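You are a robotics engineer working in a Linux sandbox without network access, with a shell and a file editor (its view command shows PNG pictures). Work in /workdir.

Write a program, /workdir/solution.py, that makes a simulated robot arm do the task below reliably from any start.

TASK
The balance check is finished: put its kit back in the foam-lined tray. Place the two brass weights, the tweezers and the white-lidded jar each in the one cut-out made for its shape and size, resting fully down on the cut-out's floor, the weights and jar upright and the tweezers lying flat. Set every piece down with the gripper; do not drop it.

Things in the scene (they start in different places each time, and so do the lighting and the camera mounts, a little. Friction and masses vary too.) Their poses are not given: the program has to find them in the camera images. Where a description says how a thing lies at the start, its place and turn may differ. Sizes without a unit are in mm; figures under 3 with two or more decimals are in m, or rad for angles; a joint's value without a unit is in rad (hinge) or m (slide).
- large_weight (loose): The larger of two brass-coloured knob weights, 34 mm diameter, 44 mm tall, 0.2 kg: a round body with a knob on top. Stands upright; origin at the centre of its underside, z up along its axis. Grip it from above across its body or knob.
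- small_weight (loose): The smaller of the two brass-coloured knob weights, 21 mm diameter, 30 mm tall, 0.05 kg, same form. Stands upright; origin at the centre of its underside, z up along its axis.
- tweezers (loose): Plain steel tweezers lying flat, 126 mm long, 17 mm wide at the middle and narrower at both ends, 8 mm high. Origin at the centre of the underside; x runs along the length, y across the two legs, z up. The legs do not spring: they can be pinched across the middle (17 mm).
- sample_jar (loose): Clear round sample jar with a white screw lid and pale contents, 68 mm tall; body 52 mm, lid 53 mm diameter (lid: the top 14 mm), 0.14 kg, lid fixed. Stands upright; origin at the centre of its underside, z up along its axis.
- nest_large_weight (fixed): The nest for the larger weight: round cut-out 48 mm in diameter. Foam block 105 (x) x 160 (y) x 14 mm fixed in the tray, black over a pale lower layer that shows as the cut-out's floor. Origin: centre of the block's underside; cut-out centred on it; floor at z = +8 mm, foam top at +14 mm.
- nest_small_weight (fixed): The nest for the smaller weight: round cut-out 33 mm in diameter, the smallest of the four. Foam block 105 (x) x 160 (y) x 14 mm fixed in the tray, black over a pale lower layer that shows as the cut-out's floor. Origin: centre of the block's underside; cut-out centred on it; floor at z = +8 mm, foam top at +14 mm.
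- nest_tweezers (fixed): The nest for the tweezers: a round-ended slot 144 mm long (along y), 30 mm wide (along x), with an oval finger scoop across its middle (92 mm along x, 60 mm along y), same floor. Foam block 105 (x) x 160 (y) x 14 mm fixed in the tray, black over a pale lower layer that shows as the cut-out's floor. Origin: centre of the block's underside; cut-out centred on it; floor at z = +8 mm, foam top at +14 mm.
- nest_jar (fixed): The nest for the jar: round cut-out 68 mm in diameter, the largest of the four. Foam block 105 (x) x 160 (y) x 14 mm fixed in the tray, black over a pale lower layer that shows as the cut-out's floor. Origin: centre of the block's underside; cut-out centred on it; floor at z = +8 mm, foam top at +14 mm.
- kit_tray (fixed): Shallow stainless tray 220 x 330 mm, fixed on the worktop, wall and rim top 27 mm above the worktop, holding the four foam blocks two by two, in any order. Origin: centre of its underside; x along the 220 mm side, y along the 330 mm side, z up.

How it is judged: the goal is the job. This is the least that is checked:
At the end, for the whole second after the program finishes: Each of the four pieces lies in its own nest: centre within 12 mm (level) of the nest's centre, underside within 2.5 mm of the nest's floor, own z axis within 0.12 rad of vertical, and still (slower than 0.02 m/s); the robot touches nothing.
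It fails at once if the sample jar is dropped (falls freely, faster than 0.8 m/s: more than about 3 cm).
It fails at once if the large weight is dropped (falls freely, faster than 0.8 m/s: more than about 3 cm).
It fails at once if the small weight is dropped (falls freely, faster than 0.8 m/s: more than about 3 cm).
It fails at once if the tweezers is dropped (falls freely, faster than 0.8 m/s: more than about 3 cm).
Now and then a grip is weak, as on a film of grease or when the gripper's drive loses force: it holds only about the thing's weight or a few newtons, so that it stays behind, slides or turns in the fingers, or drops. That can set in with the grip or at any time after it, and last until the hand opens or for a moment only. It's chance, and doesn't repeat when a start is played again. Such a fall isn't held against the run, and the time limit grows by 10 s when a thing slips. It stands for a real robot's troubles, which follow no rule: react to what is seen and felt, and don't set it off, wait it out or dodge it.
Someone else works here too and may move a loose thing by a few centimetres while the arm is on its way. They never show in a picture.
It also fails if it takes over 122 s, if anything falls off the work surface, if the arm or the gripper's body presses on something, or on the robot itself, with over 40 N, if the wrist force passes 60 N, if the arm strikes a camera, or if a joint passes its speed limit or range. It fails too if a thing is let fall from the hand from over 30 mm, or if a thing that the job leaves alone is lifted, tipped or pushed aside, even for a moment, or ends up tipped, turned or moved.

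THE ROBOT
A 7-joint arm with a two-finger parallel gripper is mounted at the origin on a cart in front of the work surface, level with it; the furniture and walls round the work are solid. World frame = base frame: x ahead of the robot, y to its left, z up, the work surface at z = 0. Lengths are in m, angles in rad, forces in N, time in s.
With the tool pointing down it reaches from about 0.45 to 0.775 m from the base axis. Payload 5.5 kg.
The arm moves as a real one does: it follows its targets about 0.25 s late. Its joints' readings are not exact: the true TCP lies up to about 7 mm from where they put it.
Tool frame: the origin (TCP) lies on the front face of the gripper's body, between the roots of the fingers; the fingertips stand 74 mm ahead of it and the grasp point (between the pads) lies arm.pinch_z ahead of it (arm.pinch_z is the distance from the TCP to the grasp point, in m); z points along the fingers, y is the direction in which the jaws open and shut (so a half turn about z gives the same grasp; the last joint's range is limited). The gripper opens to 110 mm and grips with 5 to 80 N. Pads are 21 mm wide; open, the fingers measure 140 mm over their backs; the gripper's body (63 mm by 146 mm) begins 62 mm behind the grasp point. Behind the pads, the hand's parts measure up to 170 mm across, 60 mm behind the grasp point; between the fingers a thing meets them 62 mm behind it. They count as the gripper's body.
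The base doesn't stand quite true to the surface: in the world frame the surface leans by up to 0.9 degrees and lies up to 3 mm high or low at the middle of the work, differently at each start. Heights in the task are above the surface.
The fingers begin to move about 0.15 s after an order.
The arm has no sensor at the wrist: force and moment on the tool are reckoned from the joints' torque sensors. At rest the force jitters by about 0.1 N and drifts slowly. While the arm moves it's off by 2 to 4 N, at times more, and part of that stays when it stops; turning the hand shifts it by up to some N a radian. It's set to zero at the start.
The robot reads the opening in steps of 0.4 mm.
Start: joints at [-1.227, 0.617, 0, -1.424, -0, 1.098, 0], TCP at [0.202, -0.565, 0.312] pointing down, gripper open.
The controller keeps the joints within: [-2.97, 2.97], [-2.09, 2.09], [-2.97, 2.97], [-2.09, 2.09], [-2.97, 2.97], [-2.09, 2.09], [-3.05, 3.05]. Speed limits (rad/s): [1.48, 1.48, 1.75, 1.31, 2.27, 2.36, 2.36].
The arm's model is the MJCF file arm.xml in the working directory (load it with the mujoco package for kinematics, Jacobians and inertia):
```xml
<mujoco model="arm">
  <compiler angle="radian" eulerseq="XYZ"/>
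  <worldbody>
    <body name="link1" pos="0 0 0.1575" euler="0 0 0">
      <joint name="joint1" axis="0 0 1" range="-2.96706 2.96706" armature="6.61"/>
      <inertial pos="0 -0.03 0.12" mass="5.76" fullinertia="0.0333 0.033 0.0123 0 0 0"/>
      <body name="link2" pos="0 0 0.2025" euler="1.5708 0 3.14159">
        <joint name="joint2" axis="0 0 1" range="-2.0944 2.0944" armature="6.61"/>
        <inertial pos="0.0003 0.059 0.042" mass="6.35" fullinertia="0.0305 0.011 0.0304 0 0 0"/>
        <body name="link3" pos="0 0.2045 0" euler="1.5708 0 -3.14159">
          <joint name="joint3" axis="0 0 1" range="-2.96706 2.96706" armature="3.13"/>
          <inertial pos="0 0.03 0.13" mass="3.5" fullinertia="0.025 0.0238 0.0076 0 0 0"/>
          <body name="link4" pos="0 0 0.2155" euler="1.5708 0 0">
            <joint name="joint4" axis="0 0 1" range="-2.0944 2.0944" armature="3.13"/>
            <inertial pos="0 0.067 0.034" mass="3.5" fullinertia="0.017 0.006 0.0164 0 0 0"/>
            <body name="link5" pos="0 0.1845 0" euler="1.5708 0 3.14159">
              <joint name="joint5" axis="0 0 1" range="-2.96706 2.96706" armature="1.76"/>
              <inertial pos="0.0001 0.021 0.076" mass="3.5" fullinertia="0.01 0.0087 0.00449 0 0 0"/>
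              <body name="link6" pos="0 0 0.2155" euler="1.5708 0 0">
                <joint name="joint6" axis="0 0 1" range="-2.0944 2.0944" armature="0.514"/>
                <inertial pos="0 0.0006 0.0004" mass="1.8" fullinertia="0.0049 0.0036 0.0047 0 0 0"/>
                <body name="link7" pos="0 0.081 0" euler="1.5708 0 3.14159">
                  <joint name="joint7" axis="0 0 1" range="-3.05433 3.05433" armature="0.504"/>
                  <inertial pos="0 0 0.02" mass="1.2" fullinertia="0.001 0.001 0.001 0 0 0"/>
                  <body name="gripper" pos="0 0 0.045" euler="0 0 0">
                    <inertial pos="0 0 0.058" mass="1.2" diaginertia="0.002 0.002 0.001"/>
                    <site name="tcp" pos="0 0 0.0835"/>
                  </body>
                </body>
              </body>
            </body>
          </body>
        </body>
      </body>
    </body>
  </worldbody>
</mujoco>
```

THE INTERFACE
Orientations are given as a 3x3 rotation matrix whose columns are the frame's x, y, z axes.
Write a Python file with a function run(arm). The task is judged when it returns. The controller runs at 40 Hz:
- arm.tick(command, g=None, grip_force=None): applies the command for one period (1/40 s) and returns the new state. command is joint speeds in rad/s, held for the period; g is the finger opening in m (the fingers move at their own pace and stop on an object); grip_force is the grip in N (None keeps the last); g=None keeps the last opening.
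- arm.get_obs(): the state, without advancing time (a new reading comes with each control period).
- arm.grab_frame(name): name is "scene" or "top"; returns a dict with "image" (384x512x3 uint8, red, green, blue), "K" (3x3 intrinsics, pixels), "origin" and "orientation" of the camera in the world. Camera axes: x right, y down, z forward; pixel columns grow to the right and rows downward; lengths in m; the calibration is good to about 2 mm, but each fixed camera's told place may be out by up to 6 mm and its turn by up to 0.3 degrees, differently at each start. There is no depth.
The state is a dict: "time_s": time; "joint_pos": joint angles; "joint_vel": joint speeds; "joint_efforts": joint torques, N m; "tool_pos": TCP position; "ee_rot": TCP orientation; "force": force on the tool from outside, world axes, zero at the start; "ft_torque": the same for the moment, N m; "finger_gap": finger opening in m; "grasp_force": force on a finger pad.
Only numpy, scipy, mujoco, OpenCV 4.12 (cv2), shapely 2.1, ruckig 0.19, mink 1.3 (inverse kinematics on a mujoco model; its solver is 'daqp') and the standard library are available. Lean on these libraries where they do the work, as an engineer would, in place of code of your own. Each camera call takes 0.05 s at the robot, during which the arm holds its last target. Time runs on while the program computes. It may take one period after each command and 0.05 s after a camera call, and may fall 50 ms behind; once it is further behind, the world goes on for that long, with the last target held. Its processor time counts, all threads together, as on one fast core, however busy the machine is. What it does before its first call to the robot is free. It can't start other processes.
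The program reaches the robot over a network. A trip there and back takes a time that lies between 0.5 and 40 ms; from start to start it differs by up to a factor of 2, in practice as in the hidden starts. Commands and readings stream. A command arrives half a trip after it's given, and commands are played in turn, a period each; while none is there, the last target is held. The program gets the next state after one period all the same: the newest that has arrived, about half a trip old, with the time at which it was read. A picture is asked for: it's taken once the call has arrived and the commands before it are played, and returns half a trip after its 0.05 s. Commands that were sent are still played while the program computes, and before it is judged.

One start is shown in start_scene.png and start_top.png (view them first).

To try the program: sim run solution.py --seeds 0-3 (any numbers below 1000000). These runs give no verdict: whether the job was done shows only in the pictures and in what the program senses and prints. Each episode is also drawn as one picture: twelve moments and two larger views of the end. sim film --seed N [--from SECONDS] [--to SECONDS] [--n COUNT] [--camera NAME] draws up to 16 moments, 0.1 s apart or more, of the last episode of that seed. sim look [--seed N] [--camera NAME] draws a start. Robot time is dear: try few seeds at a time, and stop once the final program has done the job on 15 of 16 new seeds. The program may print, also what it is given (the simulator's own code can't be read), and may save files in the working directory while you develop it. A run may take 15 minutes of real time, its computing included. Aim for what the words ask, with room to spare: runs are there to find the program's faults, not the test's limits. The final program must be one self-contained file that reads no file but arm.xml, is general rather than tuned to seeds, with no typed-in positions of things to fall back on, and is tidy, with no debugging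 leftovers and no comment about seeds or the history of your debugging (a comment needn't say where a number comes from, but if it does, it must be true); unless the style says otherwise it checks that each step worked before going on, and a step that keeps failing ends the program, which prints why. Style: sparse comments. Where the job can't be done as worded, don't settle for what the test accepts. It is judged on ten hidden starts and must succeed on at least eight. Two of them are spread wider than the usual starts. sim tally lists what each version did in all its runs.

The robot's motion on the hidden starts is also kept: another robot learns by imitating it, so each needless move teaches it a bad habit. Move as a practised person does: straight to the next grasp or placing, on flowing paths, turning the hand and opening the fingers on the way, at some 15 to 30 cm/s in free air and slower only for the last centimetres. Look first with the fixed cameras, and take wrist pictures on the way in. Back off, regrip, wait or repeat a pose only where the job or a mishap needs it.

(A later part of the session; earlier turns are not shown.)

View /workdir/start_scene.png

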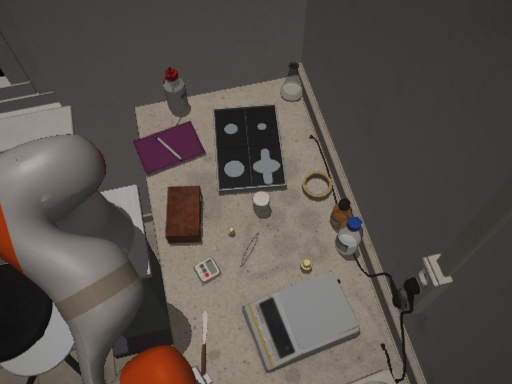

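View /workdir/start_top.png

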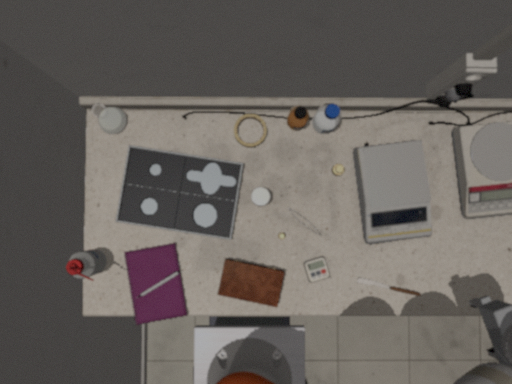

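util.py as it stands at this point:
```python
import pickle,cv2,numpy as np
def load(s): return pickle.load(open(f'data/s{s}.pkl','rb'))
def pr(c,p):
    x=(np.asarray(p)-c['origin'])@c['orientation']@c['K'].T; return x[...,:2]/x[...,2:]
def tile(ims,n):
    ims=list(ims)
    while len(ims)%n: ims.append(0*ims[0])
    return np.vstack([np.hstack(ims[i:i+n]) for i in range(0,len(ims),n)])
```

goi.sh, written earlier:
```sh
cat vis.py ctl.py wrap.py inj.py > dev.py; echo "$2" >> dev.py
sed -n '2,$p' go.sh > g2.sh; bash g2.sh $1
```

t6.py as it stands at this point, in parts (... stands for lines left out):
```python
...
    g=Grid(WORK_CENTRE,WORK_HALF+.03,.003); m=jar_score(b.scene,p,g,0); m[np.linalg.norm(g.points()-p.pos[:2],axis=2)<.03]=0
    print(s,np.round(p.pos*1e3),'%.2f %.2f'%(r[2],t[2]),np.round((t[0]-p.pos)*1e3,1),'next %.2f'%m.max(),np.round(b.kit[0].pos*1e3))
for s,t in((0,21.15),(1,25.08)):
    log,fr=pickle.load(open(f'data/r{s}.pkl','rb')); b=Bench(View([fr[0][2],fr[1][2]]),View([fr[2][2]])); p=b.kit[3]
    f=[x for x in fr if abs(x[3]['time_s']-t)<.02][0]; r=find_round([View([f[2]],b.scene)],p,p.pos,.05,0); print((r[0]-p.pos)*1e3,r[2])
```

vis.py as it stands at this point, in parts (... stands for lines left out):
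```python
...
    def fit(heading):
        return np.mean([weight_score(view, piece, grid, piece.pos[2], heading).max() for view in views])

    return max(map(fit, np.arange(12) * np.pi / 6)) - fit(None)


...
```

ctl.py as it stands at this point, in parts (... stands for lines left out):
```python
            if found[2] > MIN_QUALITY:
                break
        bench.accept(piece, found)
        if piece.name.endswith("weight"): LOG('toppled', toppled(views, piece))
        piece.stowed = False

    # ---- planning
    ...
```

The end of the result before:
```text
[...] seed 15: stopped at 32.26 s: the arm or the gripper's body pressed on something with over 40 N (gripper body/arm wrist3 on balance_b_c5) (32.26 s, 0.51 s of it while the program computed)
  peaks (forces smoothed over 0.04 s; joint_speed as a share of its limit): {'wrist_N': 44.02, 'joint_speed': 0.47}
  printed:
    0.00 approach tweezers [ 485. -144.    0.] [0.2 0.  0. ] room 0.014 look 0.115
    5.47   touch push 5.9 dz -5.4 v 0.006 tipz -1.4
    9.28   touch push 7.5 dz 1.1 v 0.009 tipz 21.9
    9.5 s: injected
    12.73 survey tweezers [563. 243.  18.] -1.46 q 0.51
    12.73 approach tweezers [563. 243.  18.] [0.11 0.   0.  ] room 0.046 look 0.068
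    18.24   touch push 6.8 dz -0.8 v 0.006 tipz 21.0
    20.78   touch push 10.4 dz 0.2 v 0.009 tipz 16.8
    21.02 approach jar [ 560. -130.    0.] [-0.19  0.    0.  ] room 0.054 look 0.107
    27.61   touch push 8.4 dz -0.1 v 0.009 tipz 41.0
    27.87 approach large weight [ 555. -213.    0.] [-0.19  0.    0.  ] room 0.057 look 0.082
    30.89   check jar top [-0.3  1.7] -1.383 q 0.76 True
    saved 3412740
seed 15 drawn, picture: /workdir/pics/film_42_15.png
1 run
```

```bash
cd /workdir; sed -i 's/\[0,.85,0\]/[0,-.85,0]/' inj.py; cat >> inj.py <<'E'
_run=Job.run
def jr(self):
    for p in self.bench.kit[:2]: p.stowed=p.confirmed=True
    _run(self)
Job.run=jr
E
cp data/r9.pkl data/k9.pkl; bash goi.sh 9 ""; python - <<'E'
from util import *
log,fr=pickle.load(open('data/r9.pkl','rb')); ims=[]
for n,b,f,a in [x for x in fr if x[3]['tool_pos'][1]>.15]:
    u=(pr(f,[.55,-.25,0])-45).astype(int); ims.append(cv2.resize(f['image'][u[1]:u[1]+90,u[0]:u[0]+90,::-1],None,fx=5,fy=5,interpolation=cv2.INTER_CUBIC))
cv2.imwrite('z.png',tile(ims[:6],3))
E
```

View /workdir/z.png

```text
seed 9: ran (21.52 s, 0.59 s of it while the program computed)
  peaks (forces smoothed over 0.04 s; joint_speed as a share of its limit): {'wrist_N': 18.38, 'joint_speed': 0.87}; upsets: ['sample_jar was moved 22 mm at 9.9 s']
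  printed:
    0.00 approach large weight [ 477. -238.    0.] [0.08 0.   0.  ] room 0.045 look 0.096
    8.65 survey large weight [ 477. -216.    0.] 0.00 q 0.59
    8.65 toppled 0.20404214
    8.65 approach small weight [ 614. -236.   -0.] [0.21 0.   0.  ] room 0.015 look 0.087
    17.22 survey small weight [ 610. -225.   -0.] 0.00 q 0.58
    17.22 toppled 0.115174234
    All four pieces are in their cut-outs.
    18.19 DONE
    TOP jar [ -7.3 -14. ] 0.56
    TOP large weight [-105. -105.] 0.00
    TOP small weight [-105. -105.] 0.00
    saved 3741538
seed 9 drawn, picture: /workdir/pics/film_43_9.png
1 run
```

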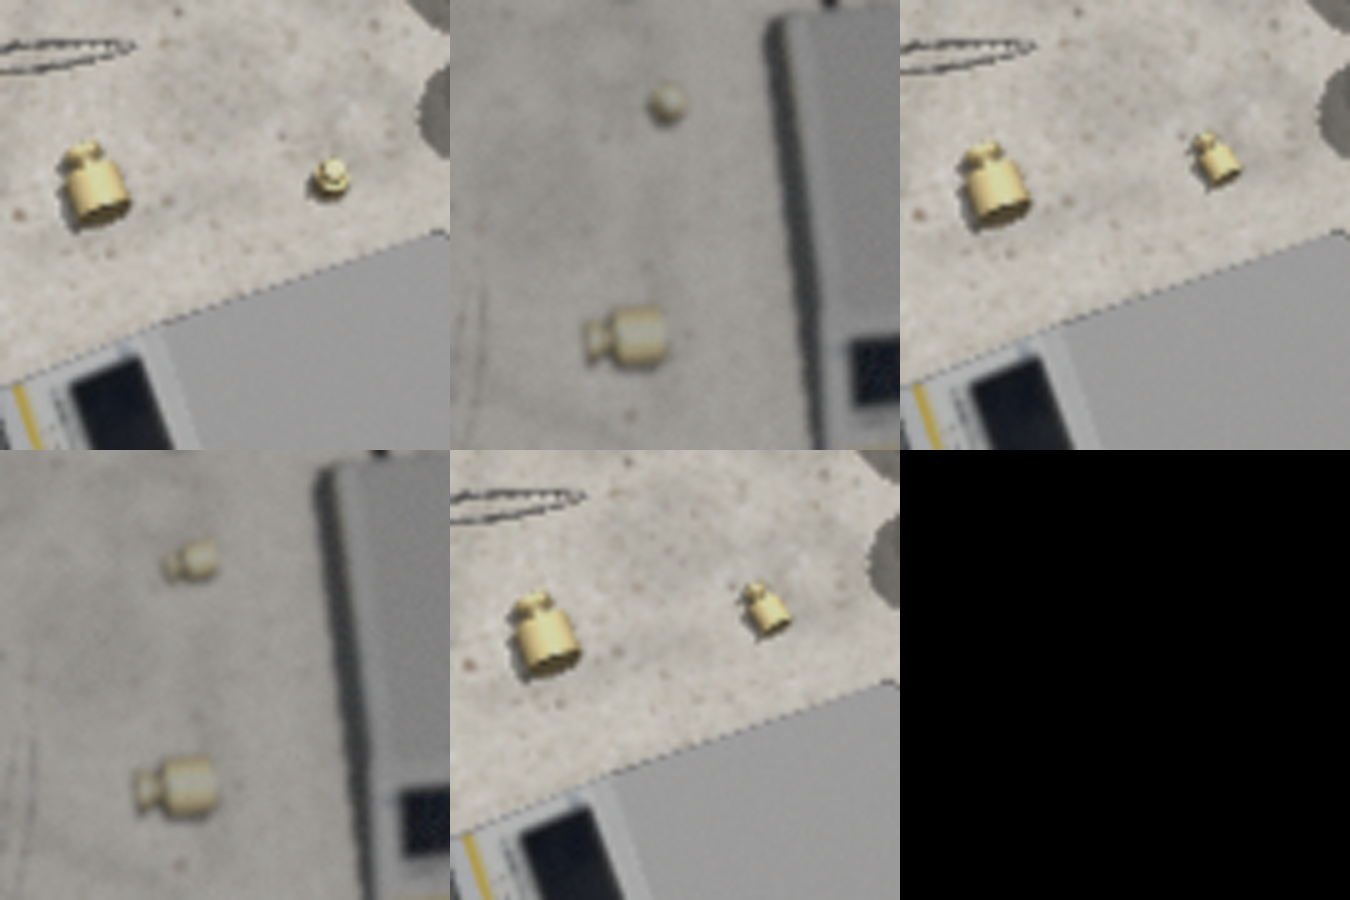

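```bash
cd /workdir; python - <<'E'
from util import *
for s,t,j in((9,9.9,(518,11)),(13,2.3,(424,-109)),(16,1.8,(481,-227)),(18,2.2,(403,-241)),(8,2.5,(597,-162)),(3,2.5,(531,15)),(2,2.6,(531,-65))):
    log,_=pickle.load(open(f'data/r{s}.pkl','rb')); o=min(log,key=lambda l:abs(l[2]['time_s']-t))[2]; g=(o['tool_pos']+.0615*o['ee_rot'][:,2])*1e3-[*j,0]; print(s,g.round(),np.linalg.norm(g).round())
s=open('vis.py').read().replace("    return max(map(fit, np.arange(12) * np.pi / 6)) - fit(None)","    return max(map(fit, np.arange(12) * np.pi / 6)) > fit(None) + 0.06");open('vis.py','w').write(s)
s=open('ctl.py').read().replace("""        if piece.name.endswith("weight"): LOG('toppled', toppled(views, piece))
""","""        if piece.name.endswith("weight") and toppled(views, piece):
            raise GiveUp(f"the {piece.name} lies on its side")
""");open('ctl.py','w').write(s)
E
cat vis.py ctl.py | grep -v "LOG(" > solution.py; cat -n solution.py | sed -n '1,130p;395,2000p' | cut -c3- | head -c 29000
```

```bash
cd /workdir; sed -n '/^class Job/,$p' ctl.py | grep -v "LOG("
```

```text
9 [  5.  63. 196.] 206.0
13 [  81. -178.  212.] 289.0
16 [-118. -118.  244.] 296.0
18 [ 28.  -8. 224.] 226.0
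8 [-103.  -38.  175.] 207.0
3 [   6. -254.  192.] 319.0
2 [-61. -75. 183.] 207.0
   1	"""Puts the balance kit (two weights, tweezers, jar) back in its foam-lined tray.
   2	
   3	Things are located in a map: the scene camera's told frame with the worktop at z = 0.
   4	Sightings of the hand and touches of the surface tie that map to the arm's own readings.
   5	"""
   6	import itertools
   7	from dataclasses import dataclass
   8	
   9	import cv2
  10	import mink
  11	import mujoco
  12	import numpy as np
  13	from ruckig import InputParameter, OutputParameter, Ruckig, Synchronization
  14	from scipy.optimize import minimize
  15	from scipy.spatial.transform import Rotation
  16	
  17	cv2.setNumThreads(1)
  18	
  19	DT = 0.025
  20	REACH = 0.755
  21	JOINT_SPEEDS = np.array([1.48, 1.48, 1.75, 1.31, 2.27, 2.36, 2.36])
  22	SHOULDER_HEIGHT, WRIST_TO_TIP, NEAREST_WRIST = 0.36, 0.2835, 0.417
  23	LEAD, EXPOSURE_LAG = 0.13, 0.048
  24	TRAVEL_SPEED, RISE_SPEED, SINK_SPEED, TURN_SPEED = 0.28, 0.2, 0.16, 1.4
  25	CREEP, FEEL = 0.009, 0.006
  26	TOUCH, GRIP = 4.5, 15.0
  27	MAX_TRIES = 5
  28	PASSING_MARGIN, JAW_ROOM, TALLEST = 0.018, 0.012, 0.16
  29	MIN_QUALITY = 0.35
  30	TWEEZER_LENGTH = 0.126
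  31	UP = np.array([0.0, 0.0, 1.0])
  32	FINGER_LENGTH, FINGER_THICKNESS, PAD_WIDTH = 0.074, 0.015, 0.021
  33	BODY_HALF = np.array([0.025, 0.073])
  34	BODY_HEIGHT = 0.072
  35	FLOOR, FOAM, RIM = 0.0115, 0.0175, 0.027
  36	TRAY_HALF = np.array([0.110, 0.165])
  37	NEST_PITCH = np.array([0.1067, 0.1617])
  38	WORK_CENTRE, WORK_HALF = np.array([0.52, 0.03]), np.array([0.25, 0.45])
  39	
  40	
  41	class Mishap(Exception):
  42	    """A step went wrong and may be tried again."""
  43	
  44	
  45	class Lost(Mishap):
  46	    """A piece has to be searched for before another try."""
  47	
  48	
  49	class GiveUp(Exception):
  50	    """The job cannot be finished."""
  51	
  52	
  53	@dataclass(eq=False)
  54	class Piece:
  55	    name: str
  56	    width: float
  57	    height: float
  58	    nest_radius: float
  59	    grip_height: float
  60	    drums: tuple = ()       # (radius, bottom, top) of the parts seen by their colour
  61	    pos: np.ndarray = None
  62	    angle: float = 0.0
  63	    nest: np.ndarray = None
  64	    fallen: bool = False
  65	    stowed: bool = False
  66	    doubtful: bool = False
  67	    confirmed: bool = False
  68	    tries: int = 0
  69	
  70	
  71	def make_kit():
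  72	    return [
  73	        Piece("tweezers", 0.017, 0.008, 0.015, 0.002),
  74	        Piece("jar", 0.052, 0.068, 0.034, 0.028, ((0.0265, 0.054, 0.068),)),
  75	        Piece("large weight", 0.034, 0.044, 0.024, 0.011, ((0.017, 0, 0.028), (0.011, 0.028, 0.043))),
  76	        Piece("small weight", 0.021, 0.030, 0.0165, 0.010, ((0.0105, 0, 0.019), (0.007, 0.019, 0.029))),
  77	    ]
  78	
  79	
  80	def turn(angle):
  81	    c, s = np.cos(angle), np.sin(angle)
  82	    return np.array([[c, -s], [s, c]])
  83	
  84	
  85	def half_turn_wrap(angle):
  86	    return (angle + np.pi / 2) % np.pi - np.pi / 2
  87	
  88	
  89	def ramp(x, zero, one):
  90	    return np.clip((x - zero) / (one - zero), 0, 1)
  91	
  92	
  93	def disc(radius):
  94	    return cv2.getStructuringElement(cv2.MORPH_ELLIPSE, (2 * radius + 1, 2 * radius + 1))
  95	
  96	
  97	def sample(image, uv):
  98	    uv = np.asarray(uv, np.float32)
  99	    return cv2.remap(image, uv[..., 0], uv[..., 1], cv2.INTER_LINEAR, borderMode=cv2.BORDER_REPLICATE)
 100	
 101	
 102	def correlate(image, kernel):
 103	    return cv2.filter2D(image, -1, kernel.astype(np.float32), borderType=cv2.BORDER_CONSTANT)
 104	
 105	
 106	def box_corners(low, high):
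 107	    return np.array(list(itertools.product(*zip(low, high))))
 108	
 109	
 110	# ---------------------------------------------------------------- pictures
 111	
 112	class Grid:
 113	    """A level raster: rows run along x, columns along y."""
 114	
 115	    def __init__(self, centre, half, step):
 116	        cells = np.round(np.broadcast_to(half, 2) / step).astype(int)
 117	        self.centre, self.step = np.asarray(centre[:2], float), step
 118	        self.origin, self.shape = self.centre - cells * step, tuple(2 * cells + 1)
 119	
 120	    def points(self):
 121	        return self.origin + self.step * np.moveaxis(np.indices(self.shape), 0, -1)
 122	
 123	    def peak(self, score):
 124	        i, j = np.unravel_index(np.argmax(score[1:-1, 1:-1]), np.subtract(self.shape, 2))
 125	        cell = np.array([i + 1.0, j + 1.0])
 126	        for k, (a, b, c) in enumerate((score[i:i + 3, j + 1], score[i + 1, j:j + 3])):
 127	            cell[k] += np.clip(0.5 * (c - a) / max(2 * b - a - c, 1e-6), -0.5, 0.5)
 128	        return self.origin + self.step * cell, float(score[i + 1, j + 1])
 129	
 130	
 395	    other = np.maximum(ramp(np.abs(yellow - hue), 0.02, 0.1), ramp(light - shade, -0.2, -0.5))
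 396	    other = np.maximum(other, 0.5 * ramp(light - shade, 0.2, 0.6))
 397	    shifts = Grid((0, 0), reach, 0.5).points().reshape(-1, 1, 2)
 398	    inner, outer = (sample(other, points + shifts + side * normals) for side in (-1.0, 1.0))
 399	    shift = shifts[np.argmax((outer - inner).sum(1)), 0]
 400	
 401	    steps = np.linspace(-2, 2, 9)
 402	    for _ in range(2):
 403	        uv = points[:, None] + shift + steps[:, None] * normals[:, None]
 404	        rgb = sample(view.rgb, uv)
 405	        colours = np.dstack([rgb.mean(2), 4 * (rgb[..., :2].mean(2) - rgb[..., 2])])
 406	        inside, outside = colours[:, :2].mean(1), colours[:, -2:].mean(1)
 407	        step = outside - inside
 408	        contrast = np.linalg.norm(step, axis=1) + 1e-6
 409	        across = np.einsum("nsc,nc->ns", colours - inside[:, None], step) / contrast[:, None] ** 2
 410	        offsets = 0.5 * (0.5 - across[:, 1:-1].clip(0, 1)).sum(1)
 411	        smooth = np.abs(np.diff(across, axis=1)).sum(1) < 1.6
 412	        clean = smooth & (contrast > 16) & (sample(other, uv[:, :2]).mean(1) < 0.6)
 413	        extra = np.zeros(2)
 414	        for _ in range(3):
 415	            trust = clean / (1 + ((offsets - normals @ extra) / 0.5) ** 2)
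 416	            information = normals.T * trust @ normals + 1e-3 * np.eye(2)
 417	            extra = np.linalg.solve(information, normals.T * trust @ offsets)
 418	        shift = shift + extra
 419	    error = 0.8 / np.sqrt(np.linalg.eigvalsh(information)[0])
 420	    return (shift, error) if error < 0.6 else None
 421	
 422	
 423	# ---------------------------------------------------------------- the bench
 424	
 425	class Bench:
 426	    """Where the tray, the pieces and everything else stand."""
 427	
 428	    def __init__(self, scene, top):
 429	        self.scene, self.top, self.kit = scene, top, make_kit()
 430	        nests, self.heading = find_nests(scene, self.kit)
 431	        top.origin[:2] += (nests - find_nests(top, self.kit)[0]).mean(0)
 432	        self.tray = nests.mean(0)
 433	        for piece, nest in zip(self.kit, nests):
 434	            piece.nest = np.r_[nest, FLOOR]
 435	        self.grid = Grid((0.5, -0.05), (0.35, 0.6), 0.005)
 436	        self.cells = self.grid.points()
 437	
 438	        for piece in self.kit[1:]:
 439	            self.accept(piece, find_round([scene, top], piece, WORK_CENTRE, WORK_HALF, 0))
 440	        self.map_heights()
 441	        tweezers, lines = self.kit[0], thin_lines(scene, self.tray_mask)
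 442	        ignore = np.maximum(self.clutter, scene.cover([self.solid(piece, 0.002) for piece in self.kit[1:]]))
 443	        self.accept(tweezers, find_tweezers(scene, lines, ignore, WORK_CENTRE, WORK_HALF, 0,
 444	                                            lambda xy: self.has_room(xy) & ~self.in_tray(xy, 0.028)))
 445	        kit = cv2.dilate(scene.cover([outline(tweezers), *(self.solid(p, 0.004) for p in self.kit[1:])]), disc(4))
 446	        # Small things of the worktop's own colour show only by their edges.
 447	        edges = ((cv2.GaussianBlur(lines, (0, 0), 1.5) > 0.38) & (kit == 0) & (self.tray_mask == 0)).astype(np.uint8)
 448	        self.clutter = np.maximum(self.clutter, cv2.dilate(edges, disc(2)))
 449	        self.heights = np.maximum(self.heights, 0.016 * scene.plan(edges, self.grid, 0.008))
 450	
 451	    @staticmethod
 452	    def accept(piece, found):
 453	        if found is None or found[2] < MIN_QUALITY:
 454	            raise GiveUp(f"the {piece.name} cannot be seen")
 455	        piece.pos, piece.angle, _ = found
 456	
 457	    def map_heights(self):
 458	        """Upper bound on the height of unknown things: what looks occupied to both cameras."""
 459	        tray = box_corners((*-TRAY_HALF - 0.008, 0), (*TRAY_HALF + 0.008, RIM))
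 460	        tray[:, :2] = tray[:, :2] @ turn(self.heading).T + self.tray
 461	        known = [tray] + [self.solid(piece, 0.008) for piece in self.kit[1:]]
 462	        masks = [(view, view.clutter() * (1 - view.cover(known))) for view in (self.scene, self.top)]
 463	        self.tray_mask = self.scene.cover([tray]).astype(np.float32)
 464	        edges = cv2.morphologyEx(self.scene.light, cv2.MORPH_GRADIENT, disc(1)) > 0.4
 465	        self.clutter = np.maximum(cv2.dilate(masks[0][1], disc(1)), edges * cv2.dilate(self.tray_mask, disc(3)))
 466	        self.heights = np.zeros(self.grid.shape, np.float32)
 467	        for z in np.arange(0, TALLEST, 0.01):
 468	            filled = np.minimum(*(view.plan(mask, self.grid, z) for view, mask in masks)) > 0.5
 469	            self.heights[filled & (self.heights > z - 0.055)] = z + 0.01
 470	        self.crowded = (cv2.dilate(self.heights, disc(6)) > 0.1) | (cv2.dilate(self.heights, disc(4)) > 0.015)
 471	        self.crowded |= self.in_tray(self.cells, 0.012) & ~self.in_tray(self.cells, -0.02)
 472	        self.heights[self.in_tray(self.cells, 0.002)] = RIM
 473	        self.heights[self.in_tray(self.cells, -0.004)] = 0
 474	
 475	    @staticmethod
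 476	    def solid(piece, margin):
 477	        radius = piece.width / 2 + margin
 478	        return np.vstack([circle(radius, 0), circle(radius, piece.height)]) + piece.pos
 479	
 480	    def in_tray(self, xy, margin=0.0):
 481	        return (np.abs((xy - self.tray) @ turn(self.heading)) < TRAY_HALF + margin).all(-1)
 482	
 483	    def has_room(self, xy):
 484	        cell = np.clip(np.round((xy - self.grid.origin) / self.grid.step), 0, np.subtract(self.grid.shape, 1))
 485	        return ~self.crowded[tuple(np.moveaxis(cell.astype(int), -1, 0))] & (np.linalg.norm(xy, axis=-1) < REACH)
 486	
 487	    def surface(self, piece, xy):
 488	        """Height of what a piece at xy stands on."""
 489	        if not self.in_tray(xy):
 490	            return 0.0
 491	        hollows = self.kit if piece.drums else [piece]
 492	        sunk = any(np.linalg.norm(xy - h.nest[:2]) < h.nest_radius - piece.width / 2 + 0.004 for h in hollows)
 493	        return FLOOR if sunk else FOAM
 494	
 495	    def search(self, views, piece, centre, half, base, arm, heading=None):
 496	        if piece.drums:
 497	            taken = [other.pos for other in self.kit[1:] if other is not piece]
 498	            return find_round(views, piece, centre, half, base, taken)
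 499	        others = [self.solid(other, 0.004) for other in self.kit[1:]]
 500	        ignore = np.maximum(self.clutter, cv2.dilate(views[0].cover([*others, *arm]), disc(1)))
 501	        lines = thin_lines(views[0], self.tray_mask)
 502	        return find_tweezers(views[0], lines, ignore, centre, half, base, self.has_room, heading)
 503	
 504	    def relocate(self, views, piece, centre, half, arm):
 505	        """Searches for a piece that may stand on the worktop, the foam or a cut-out's floor."""
 506	        pos, angle, quality = self.search(views, piece, centre, half, piece.pos[2], arm)
 507	        middle = (piece.drums[-1][2] if piece.name == "jar" else piece.height / 2) * UP
 508	        for _ in range(2):
 509	            pos = views[0].slide(pos + middle, self.surface(piece, pos[:2]) + middle[2]) - middle
 510	        return pos, angle, quality
 511	
 512	    def obstacles(self, apart_from):
 513	        """Places and heights of everything but one piece."""
 514	        heights = self.heights.copy()
 515	        for piece in self.kit:
 516	            if piece is not apart_from:
 517	                local = (self.cells - piece.pos[:2]) @ turn(piece.angle)
 518	                half = (piece.width / 2 if piece.drums else TWEEZER_LENGTH / 2, piece.width / 2)
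 519	                under = ((local / np.add(half, 0.002)) ** 2).sum(2) < 1
 520	                heights[under] = np.maximum(heights[under], piece.pos[2] + piece.height)
 521	        return self.cells[heights > 0], heights[heights > 0]
 522	
 523	
 524	def hand_distances(cells, xy, yaw, gap, span=PAD_WIDTH):
 525	    """Level distances from cells to the fingers (with a load of that span) and to the hand's body."""
 526	    local = np.abs((cells - xy) @ turn(yaw))
 527	    halves = (gap / 2 + FINGER_THICKNESS, span / 2), (max(0.073, gap / 2 + 0.032), 0.0315)
 528	    return [np.hypot(*np.maximum(local - half, 0).T) + np.minimum((local - half).max(1), 0) for half in halves]
 529	
 530	
 531	def clearance(obstacles, tip, yaw, gap):
 532	    cells, heights = obstacles
 533	    near = np.abs(cells - tip[:2]).max(1) < 0.13
 534	    fingers, body = hand_distances(cells[near], tip[:2], yaw, gap)
 535	    return min(fingers[heights[near] > tip[2] - 0.002].min(initial=1),
 536	               body[heights[near] > tip[2] + FINGER_LENGTH - 0.006].min(initial=1))
 537	
 538	
 539	def passing_height(obstacles, xy, yaw, gap, span, hang):
 540	    """Fingertip height at which the hand and its load pass over what lies near."""
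 541	    cells, heights = obstacles
 542	    near = np.abs(cells - xy).max(1) < 0.13
 543	    fingers, body = hand_distances(cells[near], xy, yaw, gap, span)
 544	    return PASSING_MARGIN + max(heights[near][fingers < 0.018].max(initial=0) + hang,
 545	                                heights[near][body < 0.012].max(initial=0) - FINGER_LENGTH)
 546	
 547	
 548	class Field:
 549	    """A smooth function of place on the bench, fitted to noisy samples so that outliers count for little."""
 550	
 551	    def __init__(self, expected, spread, slope, bend):
 552	        self.prior = np.vstack([expected, np.zeros((5, len(expected)))])
 553	        self.stiffness = np.diag(np.array([spread, slope, slope, bend, bend, bend]) ** -2.0)
 554	        self.mean, self.cov, self.samples = self.prior, np.linalg.inv(self.stiffness), []
 555	
 556	    @staticmethod
 557	    def terms(point):
 558	        x, y = (point[:2] - WORK_CENTRE) / 0.3
 559	        return np.array([1, x, y, x * x, x * y, y * y])
 560	
 561	    def at(self, point):
 562	        return self.terms(point) @ self.mean
 563	
 564	    def doubt(self, terms):
 565	        return float(np.sqrt(terms @ self.cov @ terms))
 566	
 567	    def learn(self, terms, value, noise):
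 568	        self.samples.append((terms / noise, np.atleast_1d(value) / noise))
 569	        rows, values = map(np.array, zip(*self.samples))
 570	        trust = np.ones(len(rows))
 571	        for _ in range(10):
 572	            self.cov = np.linalg.inv(rows.T * trust @ rows + self.stiffness)
 573	            self.mean = self.cov @ (rows.T * trust @ values + self.stiffness @ self.prior)
 574	            trust = 1 / (1 + ((values - rows @ self.mean) ** 2).sum(1) / 5)
 575	
 576	
 577	# ---------------------------------------------------------------- the arm
 578	
 579	class Profile:
 580	    """Jerk-limited motion of a few coordinates towards a goal that may change."""
 581	
 582	    def __init__(self, start, acceleration):
 583	        n = len(start)
 584	        self.ruckig, self.input, self.output = Ruckig(n, DT), InputParameter(n), OutputParameter(n)
 585	        self.input.synchronization = Synchronization.Phase
 586	        self.acceleration = acceleration
 587	        self.reset(start)
 588	
 589	    def reset(self, position):
 590	        self.pos, self.vel, self.left = np.array(position, float), np.zeros(len(position)), 0.0
 591	        self.input.current_position = list(self.pos)
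 592	        self.input.current_velocity = self.input.current_acceleration = list(self.vel)
 593	        self.goal = None
 594	        self.aim(self.pos, 1.0)
 595	
 596	    def aim(self, goal, speed, end_speed=0.0):
 597	        goal = np.array(goal, float, ndmin=1)
 598	        if self.goal is not None and np.abs(goal - self.goal).max() < 1e-5 and speed == self.speed:
 599	            return
 600	        self.goal, self.speed, self.left = goal, speed, max(self.left, DT)
 601	        way = goal - self.pos
 602	        share = np.maximum(np.abs(way) / max(np.linalg.norm(way), 1e-9), 0.5)
 603	        self.input.target_position = list(goal)
 604	        self.input.target_velocity = [end_speed] * len(goal)
 605	        self.input.max_velocity = list(speed * share)
 606	        self.input.max_acceleration = list(self.acceleration * share)
 607	        self.input.max_jerk = list(7 * self.acceleration * share)
 608	
 609	    def advance(self):
 610	        if self.left > 0:
 611	            self.ruckig.update(self.input, self.output)
 612	            self.output.pass_to_input(self.input)
 613	            self.pos, self.vel = np.array(self.output.new_position), np.array(self.output.new_velocity)
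 614	            self.left = max(self.output.trajectory.duration - self.output.time, 0.0)
 615	
 616	
 617	def attitude(angles):
 618	    """Tool orientation for (heading of the jaws, tilt about the jaws' axis, tilt across it)."""
 619	    down = np.array([[0.0, 1, 0], [1, 0, 0], [0, 0, -1]])
 620	    return Rotation.from_euler("ZYX", [angles[0], angles[2], angles[1]]).as_matrix() @ down
 621	
 622	
 623	class Robot:
 624	    """Streams fingertip motion to the arm."""
 625	
 626	    def __init__(self, arm):
 627	        self.arm = arm
 628	        self.model = mujoco.MjModel.from_xml_path("arm.xml")
 629	        self.data = mujoco.MjData(self.model)
 630	        self.ik = mink.Configuration(self.model)
 631	        self.reach = mink.FrameTask("tcp", "site", position_cost=1.0, orientation_cost=0.3)
 632	        self.elbow = mink.PostureTask(self.model, cost=[0, 0, 0.02, 0, 0, 0, 0])
 633	        self.elbow.set_target(np.zeros(7))
 634	        self.limits = [mink.ConfigurationLimit(self.model, min_distance_from_limits=0.012)]
 635	
 636	        self.state = arm.get_obs()
 637	        self.sent = np.array(self.state["joint_pos"])
 638	        self.ik.update(self.sent)
 639	        rot = self.state["ee_rot"]
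 640	        self.xy, self.z = Profile(self.tip[:2], 0.8), Profile(self.tip[2:], 0.9)
 641	        self.angles = Profile([np.arctan2(rot[1, 1], rot[0, 1]), 0, 0], 4.0)
 642	        self.opening, self.recoil = self.gap, 0.0
 643	        self.lifts = [0.0] * 16
 644	
 645	    @property
 646	    def tip(self):
 647	        return self.state["tool_pos"] + FINGER_LENGTH * self.state["ee_rot"][:, 2]
 648	
 649	    @property
 650	    def gap(self):
 651	        return self.state["finger_gap"]
 652	
 653	    @property
 654	    def push(self):
 655	        """Recent rise of the upward force on the hand."""
 656	        return self.lifts[-1] - np.median(self.lifts[-16:-4])
 657	
 658	    def step(self):
 659	        profiles = self.xy, self.z, self.angles
 660	        for profile in profiles:
 661	            profile.advance()
 662	        xy, z, angles = (p.pos + LEAD * p.vel for p in profiles)
 663	        tip, rot = np.r_[xy, z + self.recoil], attitude(angles)
 664	        self.recoil = 0.0
 665	        wrist = tip - WRIST_TO_TIP * rot[:, 2]
 666	        radius = np.hypot(*wrist[:2])
 667	        least = np.sqrt(max(NEAREST_WRIST ** 2 - (wrist[2] - SHOULDER_HEIGHT) ** 2, 0))
 668	        tip[:2] += max(least / radius - 1, 0) * wrist[:2]
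 669	        self.reach.set_target(mink.SE3.from_rotation_and_translation(
 670	            mink.SO3.from_matrix(rot), tip - FINGER_LENGTH * rot[:, 2]))
 671	        for _ in range(2):
 672	            self.ik.integrate_inplace(
 673	                mink.solve_ik(self.ik, [self.reach, self.elbow], DT, "daqp", 1e-8, limits=self.limits), DT)
 674	        speeds = (self.ik.q - self.sent) / DT
 675	        speeds /= max(1.0, np.abs(speeds / JOINT_SPEEDS).max() / 0.9)
 676	        self.sent += speeds * DT
 677	        self.state = self.arm.tick(speeds, g=self.opening, grip_force=GRIP)
 678	        self.lifts = self.lifts[-15:] + [self.state["force"][2]]
 679	
 680	    def stop_sinking(self):
 681	        """Cancels the downward speed at once and rests just clear of the contact."""
 682	        self.recoil = min(0.6 * abs(self.z.vel[0]), 0.01)
 683	        self.z.reset(self.tip[2:] + 0.0004)
 684	
 685	    def halt(self):
 686	        self.xy.reset(self.tip[:2])
 687	        self.z.reset(self.tip[2:])
 688	        self.angles.reset(self.angles.pos - LEAD * self.angles.vel)
 689	
 690	    def picture(self, name):
 691	        """A frame, and the tool's place and orientation when it was taken."""
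 692	        before = self.arm.get_obs()
 693	        frame = self.arm.grab_frame(name)
 694	        self.state = after = self.arm.get_obs()
 695	        share = np.clip(1 - EXPOSURE_LAG / max(after["time_s"] - before["time_s"], 1e-3), 0, 1)
 696	        self.pose_model(before["joint_pos"] + share * (after["joint_pos"] - before["joint_pos"]))
 697	        return frame, self.data.site_xpos[0].copy(), self.data.site_xmat[0].reshape(3, 3).copy()
 698	
 699	    def pose_model(self, joints):
 700	        self.data.qpos[:] = joints
 701	        mujoco.mj_kinematics(self.model, self.data)
 702	
 703	    def solids(self):
 704	        """Convex bounds of the arm and hand as they stand."""
 705	        self.pose_model(self.state["joint_pos"])
 706	        ball = np.vstack([np.roll(circle(1, 0, 12), k, axis=1) for k in range(3)])
 707	        shoulder, elbow, wrist, flange = (self.data.body(n).xpos for n in ("link2", "link4", "link6", "gripper"))
 708	        links = ((shoulder, 0.11, elbow, 0.11), (elbow, 0.11, wrist, 0.10), (wrist, 0.08, flange, 0.055))
 709	        return ([np.vstack([a + ra * ball, b + rb * ball]) for a, ra, b, rb in links]
 710	                + hand_solids(self.tip, self.state["ee_rot"], self.gap))
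 711	
 712	
 713	def hand_solids(tip, rot, gap):
 714	    w, g = PAD_WIDTH / 2, gap / 2
 715	    boxes = [box_corners((*-BODY_HALF, -BODY_HEIGHT - FINGER_LENGTH), (*BODY_HALF, -FINGER_LENGTH))]
 716	    boxes += [box_corners((-w, s * g, -FINGER_LENGTH), (w, s * (g + FINGER_THICKNESS), 0)) for s in (-1, 1)]
 717	    return [tip + box @ rot.T for box in boxes]
 718	
 719	
 720	# ---------------------------------------------------------------- the job
 721	
 722	class Job:
 723	    def __init__(self, arm):
 724	        self.robot = Robot(arm)
 725	        scene = View([arm.grab_frame("scene") for _ in range(2)])
 726	        self.bench = Bench(scene, View([arm.grab_frame("top")]))
 727	        self.drift = Field([0, 0], 0.008, 0.002, 0.0006)      # where the hand is seen, less where its joints put it
 728	        self.level = Field([0.002], 0.0026, 0.0033, 0.0008)   # height of the worktop by the joints' readings
 729	        self.leave = 0.0                                # fingertip height from which the hand may move sideways
 730	
 731	    # ---- seeing
 732	
 733	    def to_arm(self, point):
 734	        there = self.bench.scene.slide(point, point[2] + self.level.at(point)[0])
 735	        return there - np.r_[self.drift.at(point), 0]
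 736	
 737	    def arm_solids(self):
 738	        shift = np.r_[self.drift.at(self.robot.tip), 0]
 739	        return [solid + shift for solid in self.robot.solids()]
 740	
 741	    def look(self):
 742	        """Takes a scene picture and learns from the hand in it."""
 743	        frame, tcp, rot = self.robot.picture("scene")
 744	        view = View([frame], self.bench.scene)
 745	        terms, expected = Field.terms(tcp), tcp + np.r_[self.drift.at(tcp), 0]
 746	        if found := find_hand(view, expected, rot, min(3 + 600 * self.drift.doubt(terms), 6.5)):
 747	            shift, error = found
 748	            seen = view.unproject(view.project(expected) + shift, tcp[2])
 749	            speed = np.hypot(np.linalg.norm(self.robot.xy.vel), self.robot.z.vel[0])
 750	            self.drift.learn(terms, (seen - tcp)[:2], 0.0003 + 0.0028 * error + 0.003 * speed)
 751	        return view
 752	
 753	    def look_down(self):
 754	        return View([self.robot.picture("top")[0]], self.bench.top)
 755	
 756	    def in_sight(self, view, piece, solids=()):
 757	        distance = np.linalg.norm(piece.pos - view.origin)
 758	        nearer = [self.bench.solid(p, 0) for p in self.bench.kit[1:] if np.linalg.norm(p.pos - view.origin) < distance]
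 759	        return view.share_seen(outline(piece), [*solids, *nearer]) > (0.88 if piece.drums else 0.78)
 760	
 761	    def viewing_height(self, piece, angles, gap):
 762	        """Lowest fingertip height over a piece at which the scene camera sees it."""
 763	        rot = attitude(angles)
 764	        for z in piece.pos[2] + piece.height + np.arange(0.005, 0.12, 0.005):
 765	            if self.in_sight(self.bench.scene, piece, hand_solids(np.r_[piece.pos[:2], z], rot, gap)):
 766	                break
 767	        return z
 768	
 769	    def to_confirm(self, view, solids):
 770	        return [p for p in self.bench.kit if p.stowed and not p.confirmed and self.in_sight(view, p, solids)]
 771	
 772	    def confirm(self, view, pieces, solids):
 773	        """Marks those of the pieces that are seen seated in their cut-outs."""
 774	        for piece in pieces:
 775	            pos, angle, quality = self.bench.search([view], piece, piece.nest, 0.015, FLOOR, solids)
 776	            play = 0.004 if piece.doubtful else piece.nest_radius - piece.width / 2 + 0.002
 777	            straight = piece.drums or abs(half_turn_wrap(angle - piece.angle)) < 0.2
 778	            piece.confirmed = bool(quality > 0.7 * MIN_QUALITY and straight and np.linalg.norm(pos - piece.nest) < play)
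 779	
 780	    def has_moved(self, view, piece, solids):
 781	        """Looks for a loose piece near its last place and updates that. None if it is not seen."""
 782	        pos, angle, quality = self.bench.relocate([view], piece, piece.pos, 0.055, solids)
 783	        turned = not piece.drums and abs(half_turn_wrap(angle - piece.angle)) > 0.1
 784	        if turned and self.bench.search([view], piece, piece.pos, 0, piece.pos[2], solids, piece.angle)[2] > max(0.2, 0.6 * quality):
 785	            return False
 786	        moved = turned or np.linalg.norm(pos - piece.pos) > 0.006
 787	        if quality < MIN_QUALITY * (0.7 if moved else 0.4):
 788	            return None
 789	        if moved or (piece.drums and self.in_sight(view, piece, solids)):
 790	            piece.pos, piece.angle = pos, angle
 791	        return bool(moved)
 792	
 793	    def loose_in_sight(self, view, solids):
 794	        return [p for p in self.bench.kit if not p.stowed and self.in_sight(view, p, solids)]
 795	
 796	    def way_changed(self, piece):
 797	        """The last look before a grasp: whether the piece or a neighbour has been moved."""
 798	        view, solids = self.look(), self.arm_solids()
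 799	        moved = self.has_moved(view, piece, solids)
 800	        if moved is None and (piece.drums or piece.tries):
 801	            self.robot.stop_sinking()
 802	            raise Lost(f"lost sight of the {piece.name}")
 803	        neighbours = [p for p in self.loose_in_sight(view, solids)
 804	                      if p is not piece and p.drums and np.linalg.norm(p.pos - piece.pos) < 0.11]
 805	        if moved or not any([self.has_moved(view, p, solids) for p in neighbours]):
 806	            return bool(moved)
 807	        tip = piece.pos + piece.grip_height * UP
 808	        return clearance(self.bench.obstacles(piece), tip, self.robot.angles.goal[0], self.robot.opening) < 0.008
 809	
 810	    def survey(self, piece):
 811	        """Swings the arm out of both cameras' way and finds a piece anew."""
 812	        robot, bench = self.robot, self.bench
 813	        for bearing in ([0.5] if piece.pos[1] < -0.03 else []) + [-1.0]:
 814	            spot = np.r_[turn(bearing) @ [0.52, 0], 0.2]
 815	            yaw = np.clip(robot.angles.pos[0], bearing - 1.3, bearing + 4.4)
 816	            for _ in self.fly(piece, lambda: spot, np.array([yaw, 0, 0]), piece.width + 2 * JAW_ROOM, spot[2]):
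 817	                pass
 818	            self.leave = 0.0
 819	            views, solids = [View([robot.picture("scene")[0]], bench.scene), self.look_down()], self.arm_solids()
 820	            for view in views[:2 if piece.drums else 1]:
 821	                self.confirm(view, self.to_confirm(view, solids), solids)
 822	            if piece.confirmed:
 823	                return
 824	            found = bench.relocate(views, piece, WORK_CENTRE, WORK_HALF, solids)
 825	            if found[2] > MIN_QUALITY:
 826	                break
 827	        bench.accept(piece, found)
 828	        if piece.name.endswith("weight") and toppled(views, piece):
 82
```

```text
class Job:
    def __init__(self, arm):
        self.robot = Robot(arm)
        scene = View([arm.grab_frame("scene") for _ in range(2)])
        self.bench = Bench(scene, View([arm.grab_frame("top")]))
        self.drift = Field([0, 0], 0.008, 0.002, 0.0006)      # where the hand is seen, less where its joints put it
        self.level = Field([0.002], 0.0026, 0.0033, 0.0008)   # height of the worktop by the joints' readings
        self.leave = 0.0                                # fingertip height from which the hand may move sideways

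    # ---- seeing

    def to_arm(self, point):
        there = self.bench.scene.slide(point, point[2] + self.level.at(point)[0])
        return there - np.r_[self.drift.at(point), 0]

    def arm_solids(self):
        shift = np.r_[self.drift.at(self.robot.tip), 0]
        return [solid + shift for solid in self.robot.solids()]

    def look(self):
        """Takes a scene picture and learns from the hand in it."""
        frame, tcp, rot = self.robot.picture("scene")
        view = View([frame], self.bench.scene)
        terms, expected = Field.terms(tcp), tcp + np.r_[self.drift.at(tcp), 0]
        if found := find_hand(view, expected, rot, min(3 + 600 * self.drift.doubt(terms), 6.5)):
            shift, error = found
            seen = view.unproject(view.project(expected) + shift, tcp[2])
            speed = np.hypot(np.linalg.norm(self.robot.xy.vel), self.robot.z.vel[0])
            self.drift.learn(terms, (seen - tcp)[:2], 0.0003 + 0.0028 * error + 0.003 * speed)
        return view

    def look_down(self):
        return View([self.robot.picture("top")[0]], self.bench.top)

    def in_sight(self, view, piece, solids=()):
        distance = np.linalg.norm(piece.pos - view.origin)
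        nearer = [self.bench.solid(p, 0) for p in self.bench.kit[1:] if np.linalg.norm(p.pos - view.origin) < distance]
        return view.share_seen(outline(piece), [*solids, *nearer]) > (0.88 if piece.drums else 0.78)

    def viewing_height(self, piece, angles, gap):
        """Lowest fingertip height over a piece at which the scene camera sees it."""
        rot = attitude(angles)
        for z in piece.pos[2] + piece.height + np.arange(0.005, 0.12, 0.005):
            if self.in_sight(self.bench.scene, piece, hand_solids(np.r_[piece.pos[:2], z], rot, gap)):
                break
        return z

    def to_confirm(self, view, solids):
        return [p for p in self.bench.kit if p.stowed and not p.confirmed and self.in_sight(view, p, solids)]

    def confirm(self, view, pieces, solids):
        """Marks those of the pieces that are seen seated in their cut-outs."""
        for piece in pieces:
            pos, angle, quality = self.bench.search([view], piece, piece.nest, 0.015, FLOOR, solids)
            play = 0.004 if piece.doubtful else piece.nest_radius - piece.width / 2 + 0.002
            straight = piece.drums or abs(half_turn_wrap(angle - piece.angle)) < 0.2
            piece.confirmed = bool(quality > 0.7 * MIN_QUALITY and straight and np.linalg.norm(pos - piece.nest) < play)

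    def has_moved(self, view, piece, solids):
        """Looks for a loose piece near its last place and updates that. None if it is not seen."""
        pos, angle, quality = self.bench.relocate([view], piece, piece.pos, 0.055, solids)
        turned = not piece.drums and abs(half_turn_wrap(angle - piece.angle)) > 0.1
        if turned and self.bench.search([view], piece, piece.pos, 0, piece.pos[2], solids, piece.angle)[2] > max(0.2, 0.6 * quality):
            return False
        moved = turned or np.linalg.norm(pos - piece.pos) > 0.006
        if quality < MIN_QUALITY * (0.7 if moved else 0.4):
            return None
        if moved or (piece.drums and self.in_sight(view, piece, solids)):
            piece.pos, piece.angle = pos, angle
        return bool(moved)

    def loose_in_sight(self, view, solids):
        return [p for p in self.bench.kit if not p.stowed and self.in_sight(view, p, solids)]

    def way_changed(self, piece):
        """The last look before a grasp: whether the piece or a neighbour has been moved."""
        view, solids = self.look(), self.arm_solids()
        moved = self.has_moved(view, piece, solids)
        if moved is None and (piece.drums or piece.tries):
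            self.robot.stop_sinking()
            raise Lost(f"lost sight of the {piece.name}")
        neighbours = [p for p in self.loose_in_sight(view, solids)
                      if p is not piece and p.drums and np.linalg.norm(p.pos - piece.pos) < 0.11]
        if moved or not any([self.has_moved(view, p, solids) for p in neighbours]):
            return bool(moved)
        tip = piece.pos + piece.grip_height * UP
        return clearance(self.bench.obstacles(piece), tip, self.robot.angles.goal[0], self.robot.opening) < 0.008

    def survey(self, piece):
        """Swings the arm out of both cameras' way and finds a piece anew."""
        robot, bench = self.robot, self.bench
        for bearing in ([0.5] if piece.pos[1] < -0.03 else []) + [-1.0]:
            spot = np.r_[turn(bearing) @ [0.52, 0], 0.2]
            yaw = np.clip(robot.angles.pos[0], bearing - 1.3, bearing + 4.4)
            for _ in self.fly(piece, lambda: spot, np.array([yaw, 0, 0]), piece.width + 2 * JAW_ROOM, spot[2]):
                pass
            self.leave = 0.0
            views, solids = [View([robot.picture("scene")[0]], bench.scene), self.look_down()], self.arm_solids()
            for view in views[:2 if piece.drums else 1]:
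                self.confirm(view, self.to_confirm(view, solids), solids)
            if piece.confirmed:
                return
            found = bench.relocate(views, piece, WORK_CENTRE, WORK_HALF, solids)
            if found[2] > MIN_QUALITY:
                break
        bench.accept(piece, found)
        if piece.name.endswith("weight") and toppled(views, piece):
            raise GiveUp(f"the {piece.name} lies on its side")
        piece.stowed = False

    # ---- planning

    def choose_yaw(self, piece, tip, gap, headings, wanted_room):
        """The cheapest reachable heading of the jaws, and the room the hand has there."""
        obstacles, start = self.bench.obstacles(piece), self.robot.angles.pos[0]
        sight = tip - self.bench.scene.origin
        broadside = np.arctan2(sight[1], sight[0]) + np.pi / 2
        best = (np.inf,)
        for heading in headings:
            room = clearance(obstacles, tip, heading, gap)
            cost = 8 * max(1 - room / wanted_room, 0) ** 2 + 0.8 * half_turn_wrap(heading - broadside) ** 2
            for yaw in half_turn_wrap(heading) + np.pi * np.arange(-1, 2):
                if abs(yaw - np.arctan2(tip[1], tip[0]) - np.pi / 2) < 2.95:
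                    best = min(best, (cost + 0.4 * abs(yaw - start), yaw, room))
        return best[1:]

    def any_heading(self):
        return self.robot.angles.pos[0] + np.arange(0, np.pi, np.pi / 24)

    def plan_grasp(self, piece):
        tip = piece.pos + piece.grip_height * UP
        headings = self.any_heading() if piece.drums else [piece.angle + np.pi / 2]
        for gap in piece.width + JAW_ROOM * np.array([2, 1.2]):
            yaw, room = self.choose_yaw(piece, tip, gap, headings, 0.02)
            if room > 0.006:
                break
        radius = np.hypot(*tip[:2])
        lean = max(NEAREST_WRIST + 0.003 - radius, 0) / WRIST_TO_TIP
        return np.r_[yaw, lean * np.array([-tip[1], tip[0]]) / radius @ turn(yaw)], gap, room

    def next_piece(self):
        """The first piece of the kit, still out, that is in sight and that the hand has room to take."""
        left = [piece for piece in self.bench.kit if not piece.stowed]
        roomy = (piece for piece in left if self.in_sight(self.bench.scene, piece) and self.plan_grasp(piece)[2] > 0.006)
        return next(roomy, None) or max(left, key=lambda piece: self.plan_grasp(piece)[2], default=None)

    # ---- moving

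    def fly(self, piece, goal, angles, gap, hover, hang=None):
        """Arcs up, over what lies between and down to hover over goal(). Yields after each period.

        hang is how far the piece reaches below the fingertips, if it is being carried.
        """
        robot, obstacles = self.robot, self.bench.obstacles(piece)
        span = PAD_WIDTH if hang is None else max(piece.width, PAD_WIDTH) if piece.drums else TWEEZER_LENGTH
        start, end = np.r_[robot.xy.pos, robot.angles.pos[0]], np.r_[goal()[:2], angles[0]]
        length = np.linalg.norm((end - start)[:2])
        way = np.linspace(start, end, 3 + int(length / 0.025))
        to_end = np.linspace(length, 0, len(way))
        needed = np.array([passing_height(obstacles, w[:2], w[2], max(gap, robot.gap), span, hang or 0) for w in way])
        needed += self.level.at(end)[0]
        leave = max(self.leave, needed[to_end > length - 0.04].max())
        hover = max(hover, needed[to_end < 0.03].max())
        under_way = False
        while True:
            under_way = under_way or robot.z.pos[0] + 0.12 * robot.z.vel[0] > leave - 0.002
            if under_way:
                robot.xy.aim(goal()[:2], TRAVEL_SPEED)
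                robot.angles.aim(angles, TURN_SPEED)
                if hang is None:
                    robot.opening = gap
            distance = np.linalg.norm(goal()[:2] - robot.xy.pos)
            cruise = max(needed[to_end < distance + 0.03].max(), hover, 0 if under_way else leave)
            glide = hover + 0.12 * ((max(robot.xy.left, robot.angles.left) if under_way else 1) - 0.3)
            robot.z.aim(max(cruise, min(glide, max(robot.z.pos[0], cruise + 0.008))), RISE_SPEED)
            robot.step()
            yield
            left, above = max(robot.xy.left, robot.angles.left), robot.z.pos[0] - hover
            if under_way and above > -0.004 and left < 0.22 + np.clip(above / 0.25, 0, 0.1):
                return

    def descend(self, goal, legs):
        """Sinks onto goal() by legs of (height above it, speed). Yields whether the hand touches."""
        robot, level = self.robot, goal()[2]
        for (height, speed), (_, next_speed) in zip(legs, [*legs[1:], (0, 0.0)]):
            if robot.z.pos[0] < level + height and next_speed:
                continue
            robot.z.aim(level + height, speed, -next_speed)
            while robot.z.left:
                robot.xy.aim(goal()[:2], 0.1)
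                robot.step()
                if robot.push > (2 * TOUCH if speed > CREEP else TOUCH):
                    robot.stop_sinking()
                    yield True
                    return
                yield False

    def move_fingers(self, opening):
        """Opens or closes the hand, and uses the pause to check on the tray."""
        robot, bench = self.robot, self.bench
        robot.opening = opening
        for _ in range(3):
            robot.step()
        view, solids = self.look(), self.arm_solids()
        self.confirm(view, self.to_confirm(view, solids), solids)
        if opening:
            for piece in self.loose_in_sight(view, solids):
                if np.linalg.norm(piece.pos - robot.tip) > 0.1:
                    self.has_moved(view, piece, solids)
        elif pieces := [piece for piece in self.to_confirm(bench.top, solids) if piece.drums]:
            self.confirm(self.look_down(), pieces, solids)
        gaps = []
        while len(gaps) < 30:
            robot.step()
            gaps.append(robot.gap)
            squeezing = opening == 0 and robot.state["grasp_force"] > 0.6 * GRIP
            if abs(robot.gap - opening) < 0.003 or (squeezing and len(gaps) > 2 and np.ptp(gaps[-3:]) < 0.0005):
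                return

    # ---- the steps

    def approach(self, piece):
        """Brings the open fingers round a piece. False if it has been moved meanwhile."""
        robot = self.robot
        angles, gap, room = self.plan_grasp(piece)
        level = self.level.at(piece.pos)[0]
        over = level + piece.pos[2] + piece.height + PASSING_MARGIN
        last_look = max(level + self.viewing_height(piece, angles, gap) + 0.015, over + 0.022)

        def goal():
            return self.to_arm(piece.pos + piece.grip_height * UP)

        for _ in self.fly(piece, goal, angles, gap, last_look):
            pass
        self.leave = over
        doubt = self.level.doubt(Field.terms(piece.pos))
        unsure = 1.7 * doubt + (0.008 if piece.fallen else 0)
        # The tweezers are too thin to take by sight alone: the fingertips feel for the surface.
        legs = [(0, SINK_SPEED)] if piece.drums else [(unsure, SINK_SPEED), (-0.016, FEEL)]
        looked = touched = False
        for touched in self.descend(goal, legs):
            if not looked and robot.tip[2] < last_look + 0.006:
                looked = True
                if self.way_changed(piece):
                    robot.stop_sinking()
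                    return False
        if touched == bool(piece.drums):
            raise Mishap(f"the fingers did not come down round the {piece.name}")
        if touched:
            if not piece.fallen:
                self.level.learn(Field.terms(piece.pos), robot.tip[2] - piece.pos[2], 0.0005)
            robot.z.reset(robot.tip[2:] + piece.grip_height)
        return True

    def grip(self, piece):
        robot = self.robot
        self.move_fingers(0.0)
        if abs(robot.gap - piece.width) > 0.003 or robot.state["grasp_force"] < 0.6 * GRIP:
            self.move_fingers(piece.width + 2 * JAW_ROOM)
            raise Mishap(f"no firm grip on the {piece.name}")

    def stow(self, piece):
        """Carries the gripped piece to its cut-out and sets it down."""
        robot, bench = self.robot, self.bench
        width, origin, yaw = robot.gap, np.r_[robot.xy.pos, robot.z.pos], robot.angles.pos[0]
        held = origin - self.to_arm(piece.pos)
        aside = (held[:2] @ turn(yaw))[1]
        hang = held[2] if piece.drums else piece.grip_height
        gap = piece.width + 0.013
        yaw, room = self.choose_yaw(piece, piece.nest + hang * UP, gap, self.any_heading() if piece.drums else [bench.heading], 0.01)
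        angles = np.array([yaw, robot.angles.pos[1], 0])

        def goal():
            return self.to_arm(piece.nest) + np.r_[turn(yaw) @ [0, aside], hang]

        def slipping():
            if robot.gap < 0.4 * width:
                robot.xy.aim(robot.xy.pos + 0.25 * robot.xy.vel, TRAVEL_SPEED)
                robot.opening = piece.width + 2 * JAW_ROOM
                if np.linalg.norm(robot.tip[:2] - origin[:2]) < 0.015:
                    raise Mishap(f"the {piece.name} stayed behind")
                piece.pos, piece.fallen = np.r_[robot.tip[:2], bench.surface(piece, robot.tip[:2])], True
                raise Lost(f"the {piece.name} fell from the hand")
            return abs(robot.gap - width) > 0.0009 or robot.state["grasp_force"] < 0.7 * GRIP

        self.leave = self.to_arm(piece.pos)[2] + max(piece.height, 0.02)
        slack, full_slack = 0.0, piece.height - hang
        terms = Field.terms(piece.nest) - Field.terms(piece.pos)
        doubt = self.level.doubt(terms) + (0.002 if piece.pos[2] else 0)
        early = 2 * doubt + 0.001
        hover = goal()[2] + max(early, FOAM - FLOOR) + PASSING_MARGIN + 0.002
        if any(slipping() for _ in self.fly(piece, goal, angles, gap, hover, hang)):
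            slack = full_slack
            if np.linalg.norm(robot.xy.pos - origin[:2]) < 0.01:
                robot.halt()
                for _ in range(4):
                    robot.step()
                    slipping()
                for _ in self.descend(lambda: origin, [(0.002, 0.025), (0, CREEP)]):
                    slipping()
                self.move_fingers(gap)
                raise Mishap(f"the {piece.name} slid in the fingers")
            for _ in self.fly(piece, goal, angles, gap, hover + slack, hang + slack):
                slipping()

        legs = [(early + slack, SINK_SPEED), *([(early, 0.02)] if slack else []), (-3 * doubt - 0.005, CREEP)]
        looked = touched = False
        for touched in self.descend(goal, legs):
            slack = full_slack if slipping() else slack
            if not looked and not touched and robot.xy.left < 0.1:
                looked = True
                self.look()
        error = robot.tip[2] - goal()[2]
        if touched and not slack and not piece.pos[2] and error < 0.002 + 3 * doubt:
            self.level.learn(terms, terms @ self.level.mean + error, 0.0007)
        piece.doubtful = not touched or abs(error) > 0.003 + doubt
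        piece.pos, piece.angle = piece.nest, bench.heading + np.pi / 2
        self.move_fingers(gap)
        piece.stowed = True
        self.leave = self.to_arm(piece.nest)[2] + max(piece.height + 0.006, 0.02)

    def withdraw(self, piece):
        """Lifts the hand clear and looks at the tray."""
        robot = self.robot
        robot.z.aim(self.viewing_height(piece, robot.angles.pos, robot.gap) + 0.03, RISE_SPEED)
        while robot.z.left:
            robot.step()
        view, solids = self.look(), self.arm_solids()
        self.confirm(view, self.to_confirm(view, solids), solids)

    def count_try(self, piece, reason):
        piece.tries += 1
        print(f"{self.robot.state['time_s']:.1f} s: {reason}")
        if piece.tries >= MAX_TRIES:
            raise GiveUp(f"{reason}, {piece.tries} times running")

    def put_away(self, piece):
        while not piece.stowed:
            try:
                if not any(self.approach(piece) for _ in range(4)):
                    raise Lost(f"the {piece.name} does not stay put")
                self.grip(piece)
                self.stow(piece)
            except Mishap as mishap:
                self.count_try(piece, mishap)
                if isinstance(mishap, Lost) or piece.tries > 2:
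                    self.survey(piece)

    def run(self):
        while piece := self.next_piece():
            self.put_away(piece)
            if all(other.stowed for other in self.bench.kit):
                self.withdraw(piece)
                for other in self.bench.kit:
                    if other.stowed and not other.confirmed:
                        self.survey(other)
                        if not other.stowed:
                            self.count_try(other, f"the {other.name} is not seated")
        print("All four pieces are in their cut-outs.")


def run(arm):
    try:
        Job(arm).run()
    except GiveUp as reason:
        print(f"Stopped: {reason}.")
```

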